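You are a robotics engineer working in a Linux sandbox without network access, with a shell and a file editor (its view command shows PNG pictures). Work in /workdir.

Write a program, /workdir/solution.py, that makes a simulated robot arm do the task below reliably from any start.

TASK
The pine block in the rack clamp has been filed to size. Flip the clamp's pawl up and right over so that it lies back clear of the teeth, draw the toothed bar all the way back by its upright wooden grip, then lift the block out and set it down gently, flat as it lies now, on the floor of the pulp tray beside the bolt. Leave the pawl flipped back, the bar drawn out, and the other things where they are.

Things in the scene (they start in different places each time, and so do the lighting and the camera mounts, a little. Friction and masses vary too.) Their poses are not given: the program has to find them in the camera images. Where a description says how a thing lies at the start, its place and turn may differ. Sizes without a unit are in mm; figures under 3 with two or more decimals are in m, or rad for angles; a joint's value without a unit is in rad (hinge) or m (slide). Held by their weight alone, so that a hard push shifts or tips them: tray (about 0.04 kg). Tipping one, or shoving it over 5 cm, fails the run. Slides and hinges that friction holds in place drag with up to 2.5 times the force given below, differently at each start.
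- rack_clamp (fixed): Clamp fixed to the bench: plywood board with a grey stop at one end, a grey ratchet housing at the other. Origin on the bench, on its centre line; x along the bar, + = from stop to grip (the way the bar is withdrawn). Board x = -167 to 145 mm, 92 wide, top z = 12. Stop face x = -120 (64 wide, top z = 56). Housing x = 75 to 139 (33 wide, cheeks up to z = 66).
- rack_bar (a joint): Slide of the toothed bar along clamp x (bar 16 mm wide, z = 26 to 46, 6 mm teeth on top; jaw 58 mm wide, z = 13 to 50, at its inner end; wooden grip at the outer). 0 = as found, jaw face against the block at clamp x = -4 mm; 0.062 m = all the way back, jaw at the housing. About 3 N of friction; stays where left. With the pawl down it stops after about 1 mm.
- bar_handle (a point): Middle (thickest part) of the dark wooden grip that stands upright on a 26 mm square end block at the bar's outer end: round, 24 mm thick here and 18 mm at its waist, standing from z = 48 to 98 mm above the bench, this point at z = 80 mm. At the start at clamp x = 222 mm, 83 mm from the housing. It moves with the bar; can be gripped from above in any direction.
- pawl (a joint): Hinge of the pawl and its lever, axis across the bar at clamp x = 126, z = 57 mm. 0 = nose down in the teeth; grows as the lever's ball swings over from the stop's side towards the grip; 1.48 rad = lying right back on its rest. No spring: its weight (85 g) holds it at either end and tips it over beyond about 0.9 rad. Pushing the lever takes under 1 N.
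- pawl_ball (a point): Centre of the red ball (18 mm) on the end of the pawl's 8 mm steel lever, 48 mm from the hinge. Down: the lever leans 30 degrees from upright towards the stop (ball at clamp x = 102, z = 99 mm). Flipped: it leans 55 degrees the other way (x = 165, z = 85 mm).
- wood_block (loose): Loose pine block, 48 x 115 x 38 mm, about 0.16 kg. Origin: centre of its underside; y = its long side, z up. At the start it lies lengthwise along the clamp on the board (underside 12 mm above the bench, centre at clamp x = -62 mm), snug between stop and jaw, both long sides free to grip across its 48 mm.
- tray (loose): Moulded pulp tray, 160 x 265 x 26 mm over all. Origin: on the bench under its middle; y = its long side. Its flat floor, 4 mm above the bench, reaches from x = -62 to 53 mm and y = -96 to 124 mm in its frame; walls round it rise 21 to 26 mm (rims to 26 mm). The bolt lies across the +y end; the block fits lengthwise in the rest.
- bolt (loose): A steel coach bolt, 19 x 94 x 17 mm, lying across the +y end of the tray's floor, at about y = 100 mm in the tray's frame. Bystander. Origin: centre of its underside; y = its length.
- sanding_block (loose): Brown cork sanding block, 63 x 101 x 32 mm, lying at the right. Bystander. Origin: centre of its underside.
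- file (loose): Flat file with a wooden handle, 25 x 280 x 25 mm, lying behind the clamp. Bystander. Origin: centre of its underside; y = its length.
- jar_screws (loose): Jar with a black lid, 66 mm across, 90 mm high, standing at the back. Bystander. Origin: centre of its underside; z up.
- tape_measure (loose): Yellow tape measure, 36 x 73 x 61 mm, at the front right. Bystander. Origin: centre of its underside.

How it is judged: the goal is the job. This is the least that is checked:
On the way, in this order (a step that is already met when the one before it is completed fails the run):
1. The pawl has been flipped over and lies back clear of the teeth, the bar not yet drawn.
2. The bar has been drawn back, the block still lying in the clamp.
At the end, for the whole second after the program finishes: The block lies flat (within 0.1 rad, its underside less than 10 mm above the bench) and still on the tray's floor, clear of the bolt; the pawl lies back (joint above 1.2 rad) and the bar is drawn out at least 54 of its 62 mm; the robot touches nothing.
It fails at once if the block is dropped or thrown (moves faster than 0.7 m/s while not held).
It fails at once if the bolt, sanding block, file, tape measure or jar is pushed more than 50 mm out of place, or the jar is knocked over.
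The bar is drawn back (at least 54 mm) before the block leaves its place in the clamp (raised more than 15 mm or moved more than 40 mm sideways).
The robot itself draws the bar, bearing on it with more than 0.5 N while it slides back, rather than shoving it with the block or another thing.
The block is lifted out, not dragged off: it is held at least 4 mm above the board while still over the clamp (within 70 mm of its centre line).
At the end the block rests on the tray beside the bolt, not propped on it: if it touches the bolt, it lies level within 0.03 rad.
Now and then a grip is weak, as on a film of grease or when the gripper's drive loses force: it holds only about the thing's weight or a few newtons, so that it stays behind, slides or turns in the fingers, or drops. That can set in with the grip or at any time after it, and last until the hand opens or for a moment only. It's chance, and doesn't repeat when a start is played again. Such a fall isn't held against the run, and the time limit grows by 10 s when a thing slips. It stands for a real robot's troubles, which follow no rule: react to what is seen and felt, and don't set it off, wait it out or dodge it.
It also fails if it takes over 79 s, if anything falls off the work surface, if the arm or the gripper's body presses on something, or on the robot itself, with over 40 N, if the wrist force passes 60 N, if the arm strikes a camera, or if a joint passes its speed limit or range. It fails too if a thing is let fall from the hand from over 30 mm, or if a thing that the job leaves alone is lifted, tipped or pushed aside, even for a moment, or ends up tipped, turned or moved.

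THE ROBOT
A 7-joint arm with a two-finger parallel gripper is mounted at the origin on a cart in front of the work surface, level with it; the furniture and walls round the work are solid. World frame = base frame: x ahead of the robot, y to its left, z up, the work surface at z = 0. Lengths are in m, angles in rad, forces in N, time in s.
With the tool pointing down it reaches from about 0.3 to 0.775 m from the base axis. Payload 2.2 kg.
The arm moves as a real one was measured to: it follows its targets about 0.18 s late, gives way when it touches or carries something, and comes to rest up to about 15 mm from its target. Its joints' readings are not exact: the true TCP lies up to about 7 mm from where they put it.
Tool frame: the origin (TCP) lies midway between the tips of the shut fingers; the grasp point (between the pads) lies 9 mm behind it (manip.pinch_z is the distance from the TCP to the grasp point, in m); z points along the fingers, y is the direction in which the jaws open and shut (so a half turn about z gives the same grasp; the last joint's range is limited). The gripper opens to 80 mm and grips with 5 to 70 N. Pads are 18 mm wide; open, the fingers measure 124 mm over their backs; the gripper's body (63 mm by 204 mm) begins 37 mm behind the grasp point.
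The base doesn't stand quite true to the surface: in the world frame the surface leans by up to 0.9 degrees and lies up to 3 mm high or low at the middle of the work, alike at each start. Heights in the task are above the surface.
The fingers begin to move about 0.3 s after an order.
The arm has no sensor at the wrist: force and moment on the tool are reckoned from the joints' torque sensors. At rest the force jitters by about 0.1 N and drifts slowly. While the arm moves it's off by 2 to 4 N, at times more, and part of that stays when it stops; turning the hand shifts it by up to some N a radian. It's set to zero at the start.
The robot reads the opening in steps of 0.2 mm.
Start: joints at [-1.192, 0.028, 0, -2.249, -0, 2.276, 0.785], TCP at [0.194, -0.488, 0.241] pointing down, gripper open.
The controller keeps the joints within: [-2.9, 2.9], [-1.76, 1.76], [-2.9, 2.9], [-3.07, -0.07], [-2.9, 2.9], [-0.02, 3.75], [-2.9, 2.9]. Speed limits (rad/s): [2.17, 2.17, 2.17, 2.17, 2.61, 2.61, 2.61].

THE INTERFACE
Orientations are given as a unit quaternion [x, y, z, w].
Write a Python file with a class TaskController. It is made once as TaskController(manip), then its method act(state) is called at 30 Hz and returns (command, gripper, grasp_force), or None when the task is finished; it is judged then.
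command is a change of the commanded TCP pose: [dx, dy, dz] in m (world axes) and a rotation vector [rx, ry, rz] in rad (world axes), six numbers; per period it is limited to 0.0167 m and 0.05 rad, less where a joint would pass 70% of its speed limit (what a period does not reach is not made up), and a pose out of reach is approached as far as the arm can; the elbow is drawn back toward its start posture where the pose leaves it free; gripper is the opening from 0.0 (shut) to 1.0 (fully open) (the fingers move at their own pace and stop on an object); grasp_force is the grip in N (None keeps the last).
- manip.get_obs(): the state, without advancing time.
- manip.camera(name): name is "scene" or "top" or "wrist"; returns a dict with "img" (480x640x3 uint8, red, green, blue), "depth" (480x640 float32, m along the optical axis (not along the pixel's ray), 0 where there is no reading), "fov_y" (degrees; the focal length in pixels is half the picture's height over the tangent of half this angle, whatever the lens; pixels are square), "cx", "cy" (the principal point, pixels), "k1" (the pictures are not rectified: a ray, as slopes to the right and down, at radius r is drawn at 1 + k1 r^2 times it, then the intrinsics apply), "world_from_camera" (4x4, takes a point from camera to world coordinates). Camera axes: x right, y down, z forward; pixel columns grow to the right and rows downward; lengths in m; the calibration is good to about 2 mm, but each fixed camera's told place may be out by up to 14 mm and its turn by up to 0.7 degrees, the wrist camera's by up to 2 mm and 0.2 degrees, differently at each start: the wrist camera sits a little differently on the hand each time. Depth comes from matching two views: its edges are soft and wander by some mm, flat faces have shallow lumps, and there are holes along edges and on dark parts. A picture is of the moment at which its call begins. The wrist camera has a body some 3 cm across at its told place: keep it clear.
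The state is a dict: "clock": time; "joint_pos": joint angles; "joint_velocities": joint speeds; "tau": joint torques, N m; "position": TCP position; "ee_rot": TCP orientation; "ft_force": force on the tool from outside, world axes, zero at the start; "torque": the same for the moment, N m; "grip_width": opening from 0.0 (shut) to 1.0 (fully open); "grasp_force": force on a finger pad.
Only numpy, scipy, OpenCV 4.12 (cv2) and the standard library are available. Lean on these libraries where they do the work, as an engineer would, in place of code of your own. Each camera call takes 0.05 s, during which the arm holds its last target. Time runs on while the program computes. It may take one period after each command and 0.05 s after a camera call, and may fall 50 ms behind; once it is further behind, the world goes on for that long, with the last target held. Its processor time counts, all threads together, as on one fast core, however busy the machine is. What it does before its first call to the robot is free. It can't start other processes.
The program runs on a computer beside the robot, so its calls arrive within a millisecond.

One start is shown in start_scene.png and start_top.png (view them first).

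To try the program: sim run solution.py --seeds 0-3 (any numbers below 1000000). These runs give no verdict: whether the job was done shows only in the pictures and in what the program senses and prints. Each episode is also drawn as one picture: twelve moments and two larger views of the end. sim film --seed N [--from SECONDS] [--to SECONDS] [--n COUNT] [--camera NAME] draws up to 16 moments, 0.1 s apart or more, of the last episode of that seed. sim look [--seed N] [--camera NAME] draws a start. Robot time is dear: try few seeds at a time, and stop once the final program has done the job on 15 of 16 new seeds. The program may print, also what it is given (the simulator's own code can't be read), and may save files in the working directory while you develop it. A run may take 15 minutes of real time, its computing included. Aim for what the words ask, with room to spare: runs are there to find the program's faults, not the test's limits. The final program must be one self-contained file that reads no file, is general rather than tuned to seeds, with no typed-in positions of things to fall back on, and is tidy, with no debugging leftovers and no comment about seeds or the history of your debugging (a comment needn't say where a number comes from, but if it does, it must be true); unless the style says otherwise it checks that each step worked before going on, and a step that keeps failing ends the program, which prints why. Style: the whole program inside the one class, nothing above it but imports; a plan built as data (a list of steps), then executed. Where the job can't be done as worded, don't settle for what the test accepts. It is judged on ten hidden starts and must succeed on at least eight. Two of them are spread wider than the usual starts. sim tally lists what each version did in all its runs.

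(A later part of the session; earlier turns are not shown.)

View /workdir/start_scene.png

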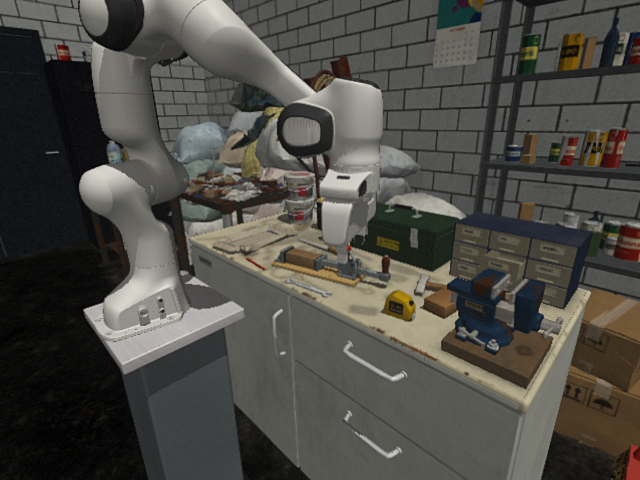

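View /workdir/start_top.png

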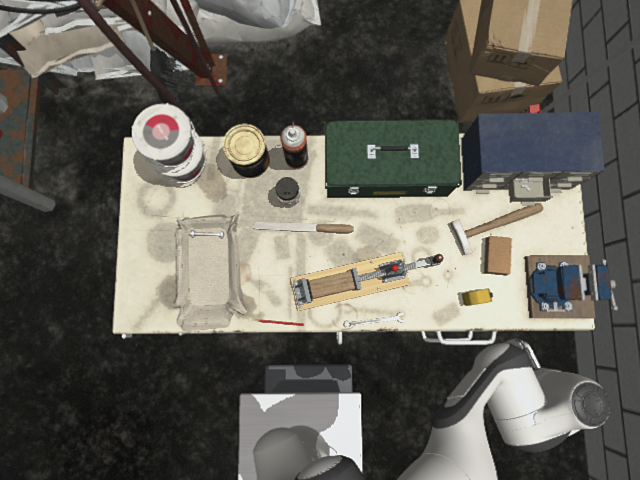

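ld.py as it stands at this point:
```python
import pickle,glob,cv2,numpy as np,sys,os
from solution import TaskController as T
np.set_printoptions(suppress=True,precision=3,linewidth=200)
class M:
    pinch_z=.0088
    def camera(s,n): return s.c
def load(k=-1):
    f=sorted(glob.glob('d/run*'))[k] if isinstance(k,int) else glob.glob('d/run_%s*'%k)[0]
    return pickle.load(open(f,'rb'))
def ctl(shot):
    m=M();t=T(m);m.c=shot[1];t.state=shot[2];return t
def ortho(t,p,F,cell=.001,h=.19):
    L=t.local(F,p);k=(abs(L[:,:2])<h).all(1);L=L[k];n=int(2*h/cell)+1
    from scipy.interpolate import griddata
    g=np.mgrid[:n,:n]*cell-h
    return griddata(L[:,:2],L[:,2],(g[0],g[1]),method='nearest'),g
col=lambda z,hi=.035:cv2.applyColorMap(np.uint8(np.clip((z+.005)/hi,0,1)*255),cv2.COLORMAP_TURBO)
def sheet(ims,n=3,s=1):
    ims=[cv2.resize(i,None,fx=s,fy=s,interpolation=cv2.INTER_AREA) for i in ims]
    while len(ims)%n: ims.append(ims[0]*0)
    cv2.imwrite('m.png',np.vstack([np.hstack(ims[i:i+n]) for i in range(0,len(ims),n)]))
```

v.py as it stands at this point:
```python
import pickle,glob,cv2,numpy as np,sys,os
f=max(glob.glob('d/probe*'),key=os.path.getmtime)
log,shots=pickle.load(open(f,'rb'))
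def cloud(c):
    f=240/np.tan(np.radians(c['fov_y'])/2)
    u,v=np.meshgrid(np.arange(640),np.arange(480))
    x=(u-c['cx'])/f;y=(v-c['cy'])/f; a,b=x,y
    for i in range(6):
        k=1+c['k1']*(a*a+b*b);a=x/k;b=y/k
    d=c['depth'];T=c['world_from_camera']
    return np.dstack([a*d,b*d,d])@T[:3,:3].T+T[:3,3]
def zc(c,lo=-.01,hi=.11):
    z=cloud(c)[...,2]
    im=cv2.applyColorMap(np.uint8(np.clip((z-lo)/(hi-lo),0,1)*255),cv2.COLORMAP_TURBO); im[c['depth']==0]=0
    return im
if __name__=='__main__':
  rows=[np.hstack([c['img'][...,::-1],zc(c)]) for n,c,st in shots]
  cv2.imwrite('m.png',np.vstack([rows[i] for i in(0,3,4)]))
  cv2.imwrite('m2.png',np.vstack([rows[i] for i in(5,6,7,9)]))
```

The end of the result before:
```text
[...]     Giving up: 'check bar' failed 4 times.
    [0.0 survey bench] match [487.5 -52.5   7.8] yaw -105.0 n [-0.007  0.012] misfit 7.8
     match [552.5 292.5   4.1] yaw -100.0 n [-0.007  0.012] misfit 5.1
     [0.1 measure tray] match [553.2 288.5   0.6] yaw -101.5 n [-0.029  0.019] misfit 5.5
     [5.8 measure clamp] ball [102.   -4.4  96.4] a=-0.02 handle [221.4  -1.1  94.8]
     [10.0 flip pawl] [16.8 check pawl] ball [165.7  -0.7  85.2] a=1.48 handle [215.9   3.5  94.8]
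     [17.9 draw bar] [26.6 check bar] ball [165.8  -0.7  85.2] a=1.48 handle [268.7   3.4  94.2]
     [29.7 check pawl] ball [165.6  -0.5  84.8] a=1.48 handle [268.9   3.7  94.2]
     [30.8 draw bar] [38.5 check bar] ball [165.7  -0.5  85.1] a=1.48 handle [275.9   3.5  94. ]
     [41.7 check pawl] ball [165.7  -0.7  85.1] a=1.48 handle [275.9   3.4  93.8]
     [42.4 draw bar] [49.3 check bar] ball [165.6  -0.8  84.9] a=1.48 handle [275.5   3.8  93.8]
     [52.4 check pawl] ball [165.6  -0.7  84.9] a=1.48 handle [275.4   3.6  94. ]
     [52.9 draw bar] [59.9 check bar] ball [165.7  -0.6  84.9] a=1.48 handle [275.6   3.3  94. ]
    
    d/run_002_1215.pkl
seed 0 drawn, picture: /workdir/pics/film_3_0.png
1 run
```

```bash
cd /workdir; python3 - <<'E'
from ld import *
log,shots=load()
ims=[]
for i in(2,3,4,6):
    t=ctl(shots[i]);p,c,b=t.look()
    ims.append(shots[i][1]['img'][...,::-1])
    from v import zc
    ims.append(zc(shots[i][1],.04,.12))
sheet(ims,2)
for n,st,g,o in log[::3]:
    if 10<st['clock']<27 or 34<st['clock']<38: 
        t.state=st;print(n,round(st['clock'],1),(g[:3,3]*1e3).round(0),(t.difference(t.tool(),g)*1e3).round(1),st['ft_force'].round(1),round(st['grip_width']*80,1),round(st['grasp_force']))
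E
```

View /workdir/m.png

```text
flip pawl 10.1 [ 418. -232.  203.] [-0.8 -2.1  0.6 -5.  -5.  -4.2] [-8.6 -2.7 -1.8] 80.0 0
flip pawl 10.2 [ 421. -224.  199.] [-3.3 -9.7  4.9 -3.6 -3.7 -6.4] [-7.5 -2.7 -1.5] 80.0 0
flip pawl 10.3 [ 426. -211.  191.] [ -7.7 -21.1  11.7  -1.4  -1.3  -6.5] [-7.5 -5.  -2.3] 80.0 0
flip pawl 10.4 [ 433. -193.  181.] [-12.  -32.5  19.2   2.6   5.    1.3] [-8.3 -1.7 -2. ] 78.8 0
flip pawl 10.5 [ 441. -173.  170.] [-14.4 -42.   25.7   5.   11.3  12.8] [-7.5 -1.1 -2.4] 70.8 0
flip pawl 10.6 [ 448. -153.  158.] [-14.  -47.4  29.3   5.8  12.5  16.2] [-7.9 -3.2 -1.5] 61.1 0
flip pawl 10.7 [ 455. -136.  148.] [-11.7 -45.5  28.1   9.1  10.4  14.2] [-8.6 -2.6 -2.8] 51.2 0
flip pawl 10.8 [ 460. -122.  141.] [ -8.6 -37.3  22.6  12.1   8.2  11.7] [-8.5 -2.1 -1.4] 41.2 0
flip pawl 10.9 [ 463. -114.  136.] [ -5.  -25.5  14.4  10.    7.8  11.7] [-8.8 -1.2 -3.5] 31.3 0
flip pawl 11.0 [ 464. -113.  135.] [ -1.1 -12.    4.8   6.2   7.5  11.5] [-6.6 -1.9 -3.5] 21.3 0
flip pawl 11.1 [ 464. -113.  135.] [ 1.4 -2.2 -2.2  4.4  6.7  9. ] [-9.1 -1.5 -4.4] 11.4 0
flip pawl 11.2 [ 464. -113.  135.] [ 2.4  1.9 -5.1  4.   5.3  4.1] [-8.7 -2.4 -3.9] 2.4 0
flip pawl 11.3 [ 464. -113.  135.] [ 2.7  1.9 -5.1  2.8  3.3 -1.3] [-10.3  -2.7  -4.5] 0.5 0
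flip pawl 11.4 [ 464. -113.  135.] [ 2.6  0.4 -4.9  1.4  2.1 -5.3] [-9.5 -2.1 -3.4] 0.5 0
flip pawl 11.5 [ 464. -113.  135.] [ 2.5 -0.6 -4.8  0.6  1.5 -7.2] [-8.4 -1.5 -4.6] 0.5 0
flip pawl 11.6 [ 464. -113.  135.] [ 2.4 -0.9 -4.8  0.3  1.4 -7.4] [-8.3 -1.1 -4. ] 0.5 0
flip pawl 11.7 [ 464. -113.  135.] [ 2.4 -0.9 -4.8  0.3  1.4 -7.4] [-8.3 -1.3 -3.9] 0.5 0
flip pawl 11.8 [ 464. -113.  135.] [ 2.5 -0.9 -4.8  0.3  1.3 -7.4] [-8.  -1.1 -3.9] 0.5 0
flip pawl 11.9 [ 464. -113.  135.] [ 2.6 -0.9 -4.4  0.2  0.6 -7.4] [-7.3 -1.2 -4.4] 0.5 0
flip pawl 12.0 [ 464. -113.  135.] [ 2.6 -0.9 -3.7  0.  -0.7 -7.4] [-6.6 -1.5 -4.5] 0.5 0
flip pawl 12.1 [ 464. -113.  135.] [ 2.4 -0.8 -2.8 -0.1 -2.2 -7.4] [-6.6 -1.7 -4.6] 0.5 0
flip pawl 12.2 [ 464. -113.  135.] [ 2.  -0.7 -1.8 -0.2 -3.7 -7.4] [-7.  -1.8 -5.1] 0.5 0
flip pawl 12.3 [ 464. -113.  135.] [ 1.5 -0.5 -0.2 -0.3 -5.  -7.4] [-8.4 -0.6 -4. ] 0.5 0
flip pawl 12.4 [ 464. -113.  131.] [ 0.9 -0.2  4.  -0.2 -5.8 -7.5] [-8.3 -0.5 -2.4] 0.5 0
flip pawl 12.5 [ 464. -113.  125.] [ 0.1  0.1  9.9  0.1 -4.8 -7.5] [-6.9 -1.3 -2.8] 0.5 0
flip pawl 12.6 [ 464. -113.  117.] [-1.6  0.8 16.3  0.8 -1.7 -7.4] [-6.3 -0.6 -2.3] 0.5 0
flip pawl 12.7 [ 464. -114.  109.] [-3.5  1.5 22.3  1.5 -0.6 -7.2] [-6.9 -1.4 -2.6] 0.5 0
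flip pawl 12.8 [ 465. -114.  102.] [-4.7  2.2 24.7  1.8 -1.4 -6.2] [-5.7  0.3 -2.2] 0.5 0
flip pawl 12.9 [ 465. -114.   98.] [-5.4  2.7 22.2  1.9 -1.5 -4.3] [-7.4 -3.2 -1.6] 0.5 0
flip pawl 13.0 [ 465. -114.   96.] [-6.3  3.2 15.3  2.5 -0.4 -3. ] [-5.8 -3.2 -2.1] 0.5 0
flip pawl 13.1 [ 465. -114.   96.] [-7.5  3.6  7.8  3.2  1.4 -2.1] [-6.1 -0.9 -1.3] 0.5 0
flip pawl 13.2 [ 465. -114.   96.] [-8.3  3.9  3.   3.7  2.5 -1.6] [-8.1 -1.2 -2.3] 0.5 0
flip pawl 13.3 [ 465. -114.   96.] [-8.5  4.   0.9  3.8  2.3 -1.4] [-8.3 -3.7 -3.3] 0.5 0
flip pawl 13.4 [ 465. -114.   96.] [-7.9  3.8  0.6  3.6  1.1 -1.3] [-9.2 -2.7 -2.5] 0.5 0
flip pawl 13.5 [ 465. -114.   96.] [-6.8  3.6  1.   3.1 -0.5 -1.2] [-10.4  -1.7  -2.6] 0.5 0
flip pawl 13.6 [ 465. -114.   96.] [-5.6  3.1  1.4  2.6 -2.1 -1.5] [-9.3 -1.9 -2.6] 0.5 0
flip pawl 13.7 [ 465. -114.   96.] [-4.6  2.5  1.5  2.  -3.1 -2.1] [-8.8 -2.7 -3.2] 0.5 0
flip pawl 13.8 [ 465. -114.   96.] [-3.6  1.8  1.3  1.6 -3.5 -2.8] [-7.3 -1.9 -3.3] 0.5 0
flip pawl 13.9 [ 465. -114.   96.] [-2.6  1.2  0.9  1.2 -3.7 -3.3] [-8.2 -0.4 -2.1] 0.5 0
flip pawl 14.0 [ 465. -114.   96.] [-1.7  0.8  0.5  0.8 -3.9 -3.6] [-10.   -0.7  -1.5] 0.5 0
flip pawl 14.1 [ 465. -114.   96.] [-0.8  0.4  0.2  0.6 -3.9 -3.6] [-9.  -0.4 -2.7] 0.5 0
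flip pawl 14.2 [ 465. -114.   96.] [-0.1  0.6 -0.1  0.4 -4.  -3.6] [-9.  -0.5 -2. ] 0.5 0
flip pawl 14.3 [ 464. -115.   96.] [ 0.6  1.4 -0.3  0.  -3.9 -2.7] [-9.4 -0.8 -2.2] 0.5 0
flip pawl 14.4 [ 464. -117.   96.] [ 1.3  2.8 -0.4 -0.6 -3.9 -1.4] [-9.1 -1.  -2.2] 0.5 0
flip pawl 14.5 [ 463. -119.   96.] [ 1.7  3.9 -0.5 -1.6 -3.7 -0.3] [-8.1 -1.9 -2.4] 0.5 0
flip pawl 14.6 [ 463. -122.   96.] [ 1.8  4.5 -0.5 -3.3 -3.3  0.3] [-8.4 -1.8 -2.9] 0.5 0
flip pawl 14.7 [ 462. -126.   97.] [ 1.8  4.5 -0.5 -5.3 -2.7  0.6] [-6.5 -0.1 -4.6] 0.5 0
flip pawl 14.8 [ 461. -129.   97.] [ 2.1  5.2 -0.5 -6.7 -2.7  2.1] [-9.4  3.9  2.3] 0.5 3
flip pawl 14.9 [ 460. -134.   97.] [ 3.2  8.9 -0.4 -6.  -3.2  6.4] [-9.   2.6  1.6] 0.5 2
flip pawl 15.0 [ 459. -138.   97.] [ 4.3 13.3 -0.5 -4.3 -3.5 10.1] [-9.8  4.9  3.3] 0.5 3
flip pawl 15.1 [ 458. -143.   97.] [ 5.5 17.3 -0.2 -2.  -5.  12.1] [-13.2   6.4   6.7] 0.5 4
flip pawl 15.2 [ 457. -148.   97.] [ 6.6 19.3  0.8 -0.8 -7.4 11.9] [-9.8  2.8  2.9] 0.5 2
flip pawl 15.3 [ 455. -153.   97.] [  7.1  17.3   2.2  -2.2 -10.    8.4] [-6.5  1.6  1. ] 0.5 2
flip pawl 15.4 [ 454. -157.   97.] [ 4.5 10.5  1.8 -5.1 -6.4  0.5] [-7.5 -2.9 -3.4] 0.5 0
flip pawl 15.5 [ 453. -162.   97.] [ 1.1  4.1  0.9 -7.3 -1.2 -5.9] [-9.2 -2.2 -2.5] 0.5 0
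flip pawl 15.6 [ 452. -166.   97.] [-1.2  1.  -0.2 -7.6  2.5 -8.4] [-6.  -3.4 -3.1] 0.5 0
flip pawl 15.7 [ 451. -169.   97.] [-2.1  0.7 -0.9 -6.4  4.3 -7.9] [-5.3 -0.5 -3.7] 0.5 0
flip pawl 15.8 [ 451. -173.   98.] [-1.9  1.6 -1.1 -4.7  4.4 -5.8] [-6.3  0.3 -3.9] 0.5 0
flip pawl 15.9 [ 450. -175.   98.] [-1.2  2.1 -0.9 -3.2  3.6 -3.6] [-8.4  0.2 -3. ] 0.5 0
flip pawl 16.0 [ 449. -178.   98.] [-0.6  2.  -0.5 -2.3  2.7 -1.9] [-7.6  1.1 -3.3] 0.5 0
flip pawl 16.1 [ 449. -179.   98.] [-0.3  1.5 -0.2 -1.7  2.2 -0.6] [-7.8 -0.3 -2.8] 0.5 0
flip pawl 16.2 [ 449. -180.   98.] [-0.2  0.7 -0.  -1.3  1.7  0.3] [-7.7 -0.5 -3.6] 0.5 0
flip pawl 16.3 [ 449. -180.   98.] [ 0.1  0.1  0.1 -0.8  0.9  1.1] [-7.8 -0.5 -2.2] 0.5 0
flip pawl 16.4 [ 449. -180.   98.] [ 0.3 -0.1  0.1 -0.3  0.5  1.7] [-9.  -0.9 -2. ] 0.5 0
flip pawl 16.5 [ 449. -179.  103.] [ 0.2 -1.  -5.5  0.2  0.4  2. ] [-7.9 -0.5 -2.5] 0.5 0
flip pawl 16.6 [ 449. -176.  117.] [  0.1  -3.5 -19.2   0.9   0.4   1.9] [-7.9 -1.  -2.9] 0.5 0
flip pawl 16.7 [ 450. -173.  132.] [  1.1  -5.7 -33.2   3.3   2.    1.3] [-8.7 -1.5 -4.4] 0.5 0
flip pawl 16.8 [ 450. -171.  141.] [  3.   -6.4 -36.2   5.9   4.2   0.4] [-6.9 -2.5 -6. ] 0.5 0
check pawl 16.9 [ 448. -175.  145.] [  7.6  -1.6 -28.5   5.8   3.4   0.2] [-6.  -3.2 -2.4] 0.5 0
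check pawl 17.0 [ 439. -191.  161.] [ 18.8  15.  -31.9   3.2   0.4   0.1] [-7.9 -1.8 -3.1] 0.5 0
check pawl 17.1 [ 426. -213.  183.] [ 30.5  33.1 -42.3   3.2  -0.7  -1.2] [-5.5  1.5 -1.6] 0.5 0
check pawl 17.2 [ 417. -229.  199.] [ 34.   37.2 -44.8   4.7   1.7  -3.5] [-6.9 -0.  -4.4] 0.5 0
check pawl 17.3 [ 414. -232.  202.] [ 24.9  20.5 -29.8   1.7   4.7  -7. ] [-4.7 -2.6 -2.5] 0.5 0
check pawl 17.4 [ 414. -232.  202.] [ 13.5   2.2 -11.1  -3.8   4.4  -9.8] [-8.4 -4.1 -2.3] 0.5 0
check pawl 17.5 [ 414. -232.  202.] [ 7.4 -6.   1.4 -7.4  1.5 -8.1] [-9.3 -4.8 -3.6] 0.5 0
check pawl 17.6 [ 414. -232.  202.] [ 5.6 -6.2  5.9 -7.7  0.6 -3. ] [-8.1 -2.4 -5.5] 0.5 0
check pawl 17.7 [ 414. -232.  202.] [ 4.2 -4.7  5.1 -6.2  2.7  0.9] [-8.8 -2.7 -5. ] 0.5 0
check pawl 17.8 [ 414. -232.  202.] [ 2.7 -2.9  3.  -2.8  6.3  3.3] [-8.7 -0.4 -3.3] 0.5 0
check pawl 17.9 [ 414. -232.  202.] [ 1.4 -1.2  1.2  0.6  8.9  4.6] [-8.  -0.9 -3.9] 0.5 0
draw bar 18.0 [ 415. -234.  199.] [-0.5  1.4  2.5  4.6 10.8  4.8] [-5.5 -2.2 -1.3] 0.5 0
draw bar 18.1 [ 419. -239.  185.] [-4.7  7.5 16.2  6.2 11.2  4.6] [-5.4 -1.3 -1.3] 0.5 0
draw bar 18.2 [ 425. -247.  164.] [-10.7  15.3  36.1   6.5   6.6   3.9] [-7.5 -2.4 -1.7] 0.5 0
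draw bar 18.3 [ 430. -255.  145.] [-15.   20.4  49.5   6.2  -4.    2.7] [-7.2 -4.2 -0.7] 1.7 0
draw bar 18.4 [ 433. -259.  134.] [-17.2  20.4  45.1   6.8 -11.9   0.8] [-8.4 -1.6 -0.6] 9.7 0
draw bar 18.5 [ 433. -260.  133.] [-16.8  15.6  26.    6.7 -10.   -0.7] [-7.5 -1.9 -0.9] 19.4 0
draw bar 18.6 [ 433. -260.  133.] [-14.5  11.2   9.1   5.8  -1.5   0.3] [-9.4  0.6 -5.2] 29.3 0
draw bar 18.7 [ 433. -260.  133.] [-11.4   8.4  -0.5   5.2   4.9   1.3] [-9.6 -2.3 -4.6] 38.8 0
draw bar 18.8 [ 433. -260.  133.] [-8.4  6.5 -3.6  4.7  5.6  1.3] [-8.3 -1.2 -3.5] 41.7 0
draw bar 18.9 [ 433. -260.  133.] [-6.1  5.2 -2.9  3.3  2.8  1.3] [-5.7 -3.1 -2.9] 41.9 0
draw bar 19.0 [ 433. -260.  133.] [-4.2  4.1 -1.3  1.2 -1.   1.3] [-6.5 -2.8 -3.2] 41.9 0
draw bar 19.1 [ 433. -260.  133.] [-2.8  3.3 -0.1 -0.4 -3.8  1.3] [-6.9 -1.5 -2.8] 41.9 0
draw bar 19.2 [ 433. -260.  133.] [-1.7  2.7  0.8 -1.6 -5.9  1.2] [-7.  -0.2 -3.3] 41.9 0
draw bar 19.3 [ 433. -260.  133.] [-0.9  2.2  1.5 -2.4 -7.5  1.1] [-8.4 -1.  -4.1] 41.9 0
draw bar 19.4 [ 433. -260.  133.] [-0.5  1.6  2.  -3.  -8.5  0.5] [-8.3 -1.4 -4.5] 41.9 0
draw bar 19.5 [ 433. -260.  133.] [-0.3  1.   1.9 -3.2 -8.9 -0.5] [-7.5 -1.  -3.8] 41.9 0
draw bar 19.6 [ 433. -260.  133.] [-0.2  0.4  1.6 -2.9 -8.6 -1.5] [-6.4  0.1 -2.7] 41.9 0
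draw bar 19.7 [ 433. -260.  133.] [-0.1 -0.2  1.2 -2.5 -8.  -2.2] [-7.  -0.3 -1.6] 41.9 0
draw bar 19.8 [ 433. -260.  131.] [-0.1 -0.5  2.5 -2.8 -7.  -1.3] [-7.3 -1.  -2.3] 41.9 0
draw bar 19.9 [ 433. -260.  127.] [-0.2 -0.7  5.9 -3.1 -5.5  0.2] [-7.1 -0.9 -1.5] 41.9 0
draw bar 20.0 [ 433. -260.  121.] [-0.7 -0.8 10.1 -1.8 -2.8  0.1] [-6.5 -0.4 -1.6] 41.9 0
draw bar 20.1 [ 433. -260.  114.] [-1.6 -0.5 14.   1.6  2.2 -0.7] [-7.6 -0.5 -1.1] 41.9 0
draw bar 20.2 [ 433. -260.  107.] [-2.3  0.2 16.9  5.5  7.8 -1. ] [-8.4 -2.4 -2.7] 41.9 0
draw bar 20.3 [ 433. -261.   99.] [-2.4  0.6 18.4  5.7 10.5 -1.7] [-7.  -2.1 -1.4] 41.9 0
draw bar 20.4 [ 433. -261.   92.] [-2.1  1.  17.8  3.8 11.5 -1.3] [-5.3 -2.4 -3.2] 41.9 0
draw bar 20.5 [ 434. -261.   86.] [-1.8  1.1 15.2  1.2 11.7  0.4] [-5.9 -3.  -2.2] 41.9 0
draw bar 20.6 [ 434. -261.   82.] [-1.4  1.  10.8 -0.7 11.1  2. ] [-6.6 -1.4 -3.4] 41.9 0
draw bar 20.7 [ 434. -261.   80.] [-1.   0.5  5.4 -1.4  9.8  2.5] [-6.5 -0.5 -1.5] 41.9 0
draw bar 20.8 [ 434. -261.   80.] [-0.4 -0.1  0.2 -1.1  7.8  1.9] [-8.  -2.1 -1. ] 41.9 0
draw bar 20.9 [ 434. -261.   80.] [ 0.2 -0.6 -2.8 -0.1  5.4  0.4] [-9.3 -1.5 -4.5] 41.9 0
draw bar 21.0 [ 434. -261.   80.] [ 0.8 -1.1 -3.5  0.9  2.6 -1.3] [-8.3 -1.  -2.5] 41.9 0
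draw bar 21.1 [ 434. -261.   80.] [ 1.4 -1.3 -3.   1.6  0.  -2.1] [-8.6 -1.5 -2.4] 41.9 0
draw bar 21.2 [ 434. -261.   80.] [ 1.8 -1.3 -2.6  2.3 -1.7 -2.6] [-8.3 -1.3 -1.2] 41.9 0
draw bar 21.3 [ 434. -261.   80.] [ 2.  -1.2 -2.5  2.8 -2.6 -2.8] [-8.8 -0.7 -1.7] 41.9 0
draw bar 21.4 [ 434. -261.   80.] [ 2.1 -1.2 -2.5  3.3 -3.1 -2.9] [-8.2 -0.5 -1.3] 41.9 0
draw bar 21.5 [ 434. -261.   80.] [ 2.1 -1.1 -2.4  3.3 -3.3 -2.4] [-8.5 -0.1 -1.8] 41.9 0
draw bar 21.6 [ 434. -261.   80.] [ 2.2 -1.2 -2.4  2.3 -2.9  0.3] [-8.1 -1.  -2.7] 41.9 0
draw bar 21.7 [ 434. -261.   80.] [ 2.2 -1.4 -2.3  1.  -2.4  3.9] [-8.1 -0.7 -3. ] 41.9 0
draw bar 21.8 [ 434. -261.   80.] [ 2.2 -1.6 -2.3 -0.4 -1.9  7.4] [-7.3  0.1 -2.5] 41.9 0
draw bar 21.9 [ 434. -261.   80.] [ 2.2 -1.8 -2.2 -1.6 -1.5 10.4] [-7.5 -0.5 -1.8] 41.9 0
draw bar 22.0 [ 434. -261.   80.] [ 2.2 -2.  -2.2 -2.6 -1.1 13. ] [-8.  -0.4 -2.2] 41.9 0
draw bar 22.1 [ 434. -261.   80.] [ 2.1 -2.1 -2.1 -3.4 -0.8 15.1] [-7.9 -0.4 -2.4] 41.9 0
draw bar 22.2 [ 434. -261.   80.] [ 2.1 -2.2 -2.1 -3.8 -0.7 15.8] [-7.9 -0.4 -2.9] 41.9 0
draw bar 22.3 [ 434. -261.   80.] [ 2.2 -2.2 -2.1 -3.6 -0.7 14.3] [-7.8 -0.5 -2.9] 41.9 0
draw bar 22.4 [ 434. -261.   80.] [ 2.4 -2.2 -1.9 -3.3 -0.9 12.2] [-7.4  0.2 -2.5] 41.9 0
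draw bar 22.5 [ 434. -261.   80.] [ 2.5 -2.2 -1.8 -3.4 -1.1 11.1] [-7.3 -0.1 -2.6] 41.9 0
draw bar 22.6 [ 434. -261.   80.] [ 2.6 -2.4 -1.7 -3.5 -1.1 10.6] [-7.5 -0.5 -3. ] 41.0 0
draw bar 22.7 [ 434. -261.   80.] [ 2.6 -2.5 -1.6 -3.6 -1.1 10.3] [-7.4 -0.9 -3.7] 32.7 0
draw bar 22.8 [ 434. -261.   80.] [ 1.5 -5.4 -1.2 -6.3 -2.7  6.1] [-4.9 -2.7 -5. ] 23.3 4
draw bar 22.9 [ 434. -261.   80.] [ 1.5 -5.8 -1.  -7.  -2.7  7.3] [-5.  -3.3 -8.1] 22.3 40
draw bar 23.0 [ 433. -264.   80.] [ 2.2 -3.3 -1.1 -7.1 -2.6  7.3] [-6.1 -2.7 -7.7] 22.3 40
draw bar 23.1 [ 432. -267.   80.] [ 3.1  0.5 -1.1 -7.  -2.7  7.1] [-6.8 -1.4 -7.1] 22.3 40
draw bar 23.2 [ 431. -271.   80.] [ 3.9  4.3 -1.2 -5.5 -3.2  7.3] [-5.5  0.4 -8. ] 22.3 40
draw bar 23.3 [ 430. -275.   80.] [ 4.8  8.1 -1.3 -3.4 -4.2  7.4] [-3.3  1.3 -9.2] 22.3 40
draw bar 23.4 [ 429. -279.   80.] [ 5.6 11.9 -1.4 -1.3 -5.1  7.7] [-1.4  2.1 -9.8] 22.3 40
draw bar 23.5 [ 428. -283.   80.] [ 6.5 15.7 -1.5  0.5 -5.9  8.3] [  0.4   3.2 -10.2] 22.3 40
draw bar 23.6 [ 428. -287.   80.] [ 7.3 19.2 -1.5  1.8 -6.4  8.7] [  1.2   2.4 -11.9] 22.3 40
draw bar 23.7 [ 427. -290.   80.] [ 7.8 21.4 -1.6  2.5 -6.4  7.5] [  1.8   1.2 -11.6] 22.3 40
draw bar 23.8 [ 426. -294.   80.] [ 7.9 22.3 -1.7  2.7 -5.7  5.2] [  3.    2.2 -13. ] 22.3 40
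draw bar 23.9 [ 425. -298.   80.] [ 7.9 22.7 -1.7  2.9 -4.7  2.5] [  3.3   2.4 -13.7] 22.3 40
draw bar 24.0 [ 424. -302.   80.] [ 7.9 23.  -1.7  3.  -3.6 -0.1] [  4.8   1.9 -14.9] 22.3 40
draw bar 24.1 [ 423. -306.   81.] [ 8.  23.5 -1.8  3.2 -2.7 -2.6] [  4.9   1.6 -14.3] 22.3 40
draw bar 24.2 [ 422. -310.   81.] [ 8.  24.2 -1.8  3.5 -2.  -5.2] [  6.5   0.6 -13.4] 22.3 40
draw bar 24.3 [ 421. -313.   81.] [ 8.1 24.9 -1.9  3.9 -1.6 -7. ] [  4.9  -0.3 -12.8] 22.3 40
draw bar 24.4 [ 420. -317.   81.] [ 8.2 25.4 -1.9  3.7 -1.4 -6.8] [  4.8   0.  -13. ] 22.3 40
draw bar 24.5 [ 419. -321.   81.] [ 8.2 25.8 -1.9  3.4 -1.5 -6.2] [  3.9   2.8 -15.1] 22.3 40
draw bar 24.6 [ 418. -325.   81.] [ 8.2 26.  -1.9  3.1 -1.7 -5.5] [  6.1   2.3 -15.2] 22.3 40
draw bar 24.7 [ 417. -329.   81.] [ 8.2 26.1 -2.   2.9 -1.9 -4.9] [  3.4   1.8 -14.7] 22.3 40
draw bar 24.8 [ 417. -332.   81.] [ 8.2 26.3 -2.   2.7 -2.1 -4.2] [  6.4   1.4 -17. ] 22.3 40
draw bar 24.9 [ 416. -336.   81.] [ 8.1 26.5 -2.   2.5 -2.2 -3.6] [  6.3   1.3 -16.7] 22.3 40
draw bar 25.0 [ 415. -339.   81.] [ 7.8 25.4 -2.   2.4 -2.3 -3. ] [  8.3  -0.5 -17.9] 22.3 40
draw bar 25.1 [ 415. -339.   81.] [ 6.9 21.9 -2.   2.2 -2.3 -2.6] [  8.6   0.4 -18.5] 22.3 40
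draw bar 25.2 [ 415. -339.   81.] [ 6.3 19.3 -1.9  1.9 -2.5 -2.4] [  7.1   0.3 -18.9] 22.3 40
draw bar 25.3 [ 415. -339.   81.] [ 6.  18.4 -1.9  1.8 -2.6 -1.8] [  7.5   0.7 -18.4] 22.3 40
draw bar 25.4 [ 417. -333.   81.] [ 4.  12.3 -1.3  1.2 -1.8 -0.9] [  8.1   0.1 -19. ] 22.3 40
draw bar 25.5 [ 421. -320.   79.] [ 0.1  0.1 -0.   0.  -0.   0.4] [  6.3  -1.7 -18.6] 22.3 40
draw bar 25.6 [ 421. -320.   79.] [ 0.2  0.3 -0.   0.1 -0.   0.9] [  3.6  -5.6 -17.7] 22.3 40
draw bar 25.7 [ 421. -320.   79.] [ 0.2  0.3 -0.   0.1 -0.   0.9] [  3.6  -5.5 -17.6] 22.3 40
draw bar 25.8 [ 421. -320.   79.] [ 0.2  0.3 -0.   0.1 -0.   1. ] [  3.5  -5.5 -17.7] 22.3 40
draw bar 25.9 [ 421. -320.   79.] [-1.5 -0.   1.2 -1.9  0.7 -0.4] [-7.1 -1.8 -2.4] 28.6 0
draw bar 26.0 [ 421. -320.   79.] [-4.4 -0.3  4.4 -6.5  1.  -2.1] [-6.7 -0.5 -1.2] 38.1 0
draw bar 26.1 [ 421. -320.   81.] [ -6.1  -0.1   5.1 -10.2   0.6  -2.3] [-6.5 -2.3 -2.6] 41.5 0
draw bar 26.2 [ 421. -320.   91.] [ -6.9   0.3  -2.8 -11.8   0.6  -1.9] [-7.8 -3.  -4. ] 41.9 0
draw bar 26.3 [ 421. -320.  105.] [ -7.1   0.4 -15.3 -10.8   1.9  -1.1] [-8.6 -3.  -5.2] 41.9 0
draw bar 26.4 [ 421. -320.  119.] [ -7.1   0.1 -24.4  -9.1   4.3   0.7] [-8.5 -3.7 -3.2] 41.9 0
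draw bar 26.5 [ 421. -320.  128.] [ -6.9  -0.9 -23.7  -8.5   6.5   3.5] [-7.4 -0.9 -4.7] 41.9 0
check bar 26.6 [ 421. -320.  131.] [ -6.2  -2.7 -13.1  -9.9   7.5   7.4] [-8.7 -3.1 -5.9] 41.9 0
check bar 26.7 [ 420. -308.  141.] [ -4.6 -15.3 -10.9 -11.9   7.   10.8] [-7.6 -3.6 -3.2] 41.9 0
check bar 26.8 [ 418. -285.  159.] [ -1.9 -36.2 -21.3 -10.1   5.2  11.7] [-7.8 -5.  -2.9] 41.9 0
check bar 26.9 [ 417. -260.  180.] [  1.2 -53.3 -34.8  -2.9   4.3  11.7] [-8.5 -3.  -4.6] 41.9 0
draw bar 34.0 [ 422. -313.   81.] [-7.4  3.6 10.  -5.8  3.2 -4. ] [-8.2 -2.5 -1.9] 41.9 0
draw bar 34.1 [ 422. -313.   81.] [-8.1  3.8  4.8 -3.9  4.5 -3.7] [-8.1 -1.9 -1.3] 41.9 0
draw bar 34.2 [ 422. -313.   81.] [-7.5  3.6  1.6 -1.5  4.3 -3.8] [-8.5 -2.3 -3. ] 41.9 0
draw bar 34.3 [ 422. -313.   81.] [-6.3  3.2  0.1  1.   3.  -3.9] [-7.2 -1.8 -2.9] 41.9 0
draw bar 34.4 [ 422. -313.   81.] [-5.   2.5 -0.4  2.6  0.9 -4.5] [-6.4 -3.5 -2.3] 41.9 0
draw bar 34.5 [ 422. -313.   81.] [-3.7  1.7 -0.3  3.1 -1.3 -5.3] [-7.4 -2.  -0.8] 41.9 0
draw bar 34.6 [ 422. -313.   81.] [-2.7  0.9 -0.   2.9 -3.3 -5.8] [-7.2 -1.2 -1.4] 41.9 0
draw bar 34.7 [ 422. -313.   81.] [-1.7  0.4  0.2  2.6 -4.7 -5.9] [-7.7 -0.5 -1. ] 41.9 0
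draw bar 34.8 [ 422. -313.   81.] [-0.9  0.   0.3  1.6 -5.3 -4. ] [-7.6 -1.8 -1.1] 41.9 0
draw bar 34.9 [ 422. -313.   81.] [-0.3 -0.1  0.2  0.1 -4.9  0.2] [-6.9 -2.2 -2.5] 41.9 0
draw bar 35.0 [ 422. -313.   81.] [ 0.1 -0.2  0.1 -1.4 -4.1  5. ] [-7.7 -0.8 -3.2] 41.9 0
draw bar 35.1 [ 422. -313.   81.] [ 0.2 -0.3 -0.1 -2.7 -3.2  9.2] [-7.  -0.9 -3.9] 41.9 0
draw bar 35.2 [ 422. -313.   81.] [ 0.2 -0.4 -0.2 -3.9 -2.3 12.7] [-7.8 -1.4 -3.7] 41.9 0
draw bar 35.3 [ 422. -313.   81.] [ 0.1 -0.6 -0.2 -4.9 -1.7 15.4] [-8.3 -1.6 -3.3] 41.9 0
draw bar 35.4 [ 422. -313.   81.] [ 0.  -0.8 -0.2 -5.7 -1.2 17.4] [-7.7 -2.7 -3.7] 41.9 0
draw bar 35.5 [ 422. -313.   81.] [-0.  -0.9 -0.2 -6.  -0.9 17.3] [-7.9 -2.8 -3.4] 41.9 0
draw bar 35.6 [ 422. -313.   81.] [ 0.  -1.  -0.2 -5.8 -0.8 15.3] [-7.9 -2.7 -3.5] 41.9 0
draw bar 35.7 [ 422. -313.   81.] [ 0.1 -1.1 -0.1 -5.6 -0.6 13.6] [-8.  -2.3 -3.2] 41.9 0
draw bar 35.8 [ 422. -313.   81.] [ 0.  -1.2 -0.1 -5.7 -0.3 12.7] [-9.2 -2.6 -3. ] 41.9 0
draw bar 35.9 [ 422. -313.   81.] [-0.1 -1.5 -0.2 -6.   0.2 12.2] [-9.  -2.9 -2.6] 38.6 0
draw bar 36.0 [ 422. -313.   81.] [-0.6 -3.1 -0.  -7.2 -0.  10.5] [-6.4 -8.2 -3.1] 29.6 3
draw bar 36.1 [ 422. -313.   81.] [-1.2 -6.5 -0.2 -8.4 -0.7  8.1] [-9.8 -0.1  2.6] 22.3 40
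draw bar 36.2 [ 422. -313.   81.] [-1.1 -6.6 -0.1 -8.6 -0.5  8.2] [-11.2   0.7   1.2] 22.3 40
draw bar 36.3 [ 421. -316.   81.] [-0.2 -2.8 -0.2 -8.6 -0.2  8.1] [-11.9   0.8   1.2] 22.3 40
draw bar 36.4 [ 420. -320.   81.] [ 0.6  0.9 -0.3 -7.9 -0.   8.2] [-10.3   1.1  -0.2] 22.3 40
draw bar 36.5 [ 419. -324.   81.] [ 1.4  4.7 -0.3 -6.6 -0.4  8.5] [-7.7  1.5 -1.6] 22.3 40
draw bar 36.6 [ 418. -328.   81.] [ 2.3  8.4 -0.4 -5.1 -1.   8.8] [-7.   2.7 -1.9] 22.3 40
draw bar 36.7 [ 417. -331.   81.] [ 3.2 12.1 -0.5 -2.5 -1.1  9.4] [-7.3  4.3 -1.6] 22.3 40
draw bar 36.8 [ 416. -335.   81.] [ 3.9 15.5 -0.6  0.9 -0.4  9.7] [-6.1  5.  -0.7] 22.3 40
draw bar 36.9 [ 415. -339.   81.] [ 4.3 17.5 -0.7  2.5  0.   8.4] [-5.1  5.4 -2.3] 22.3 40
draw bar 37.0 [ 415. -339.   81.] [ 3.5 14.4 -0.6  2.8  0.2  5.9] [-6.4  4.8 -4.7] 22.3 40
draw bar 37.1 [ 415. -339.   81.] [ 2.8 11.4 -0.6  2.6  0.4  4.1] [-4.3  9.5  1.3] 22.3 40
draw bar 37.2 [ 415. -339.   81.] [ 2.8 11.5 -0.6  3.5  0.8  5.5] [-7.1  5.2  1.2] 22.3 40
draw bar 37.3 [ 415. -339.   81.] [ 2.8 11.5 -0.6  3.6  0.8  6.1] [-6.9  4.6  0.2] 22.3 40
draw bar 37.4 [ 418. -327.   81.] [ 0.   0.   0.  -0.   0.   0.2] [-6.7  4.3  0.1] 22.3 40
draw bar 37.5 [ 418. -327.   81.] [0.2 0.2 0.  0.1 0.1 0.1] [-10.3   1.1   0.7] 22.3 40
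draw bar 37.6 [ 418. -327.   81.] [ 0.2  0.2  0.   0.1  0.2 -0.2] [-10.4   1.    0.5] 22.3 40
draw bar 37.7 [ 418. -327.   81.] [ 0.2  0.2 -0.  -0.1  0.5 -0.2] [-10.5   1.1   0.8] 22.3 40
draw bar 37.8 [ 418. -327.   81.] [-0.  -0.1 -0.1  0.6  0.5 -3.4] [-6.8 -1.7 -1.7] 28.6 0
draw bar 37.9 [ 418. -327.   81.] [-0.6 -0.9 -0.   0.6  0.7 -6.1] [-7.1 -1.6 -2. ] 38.1 0
```

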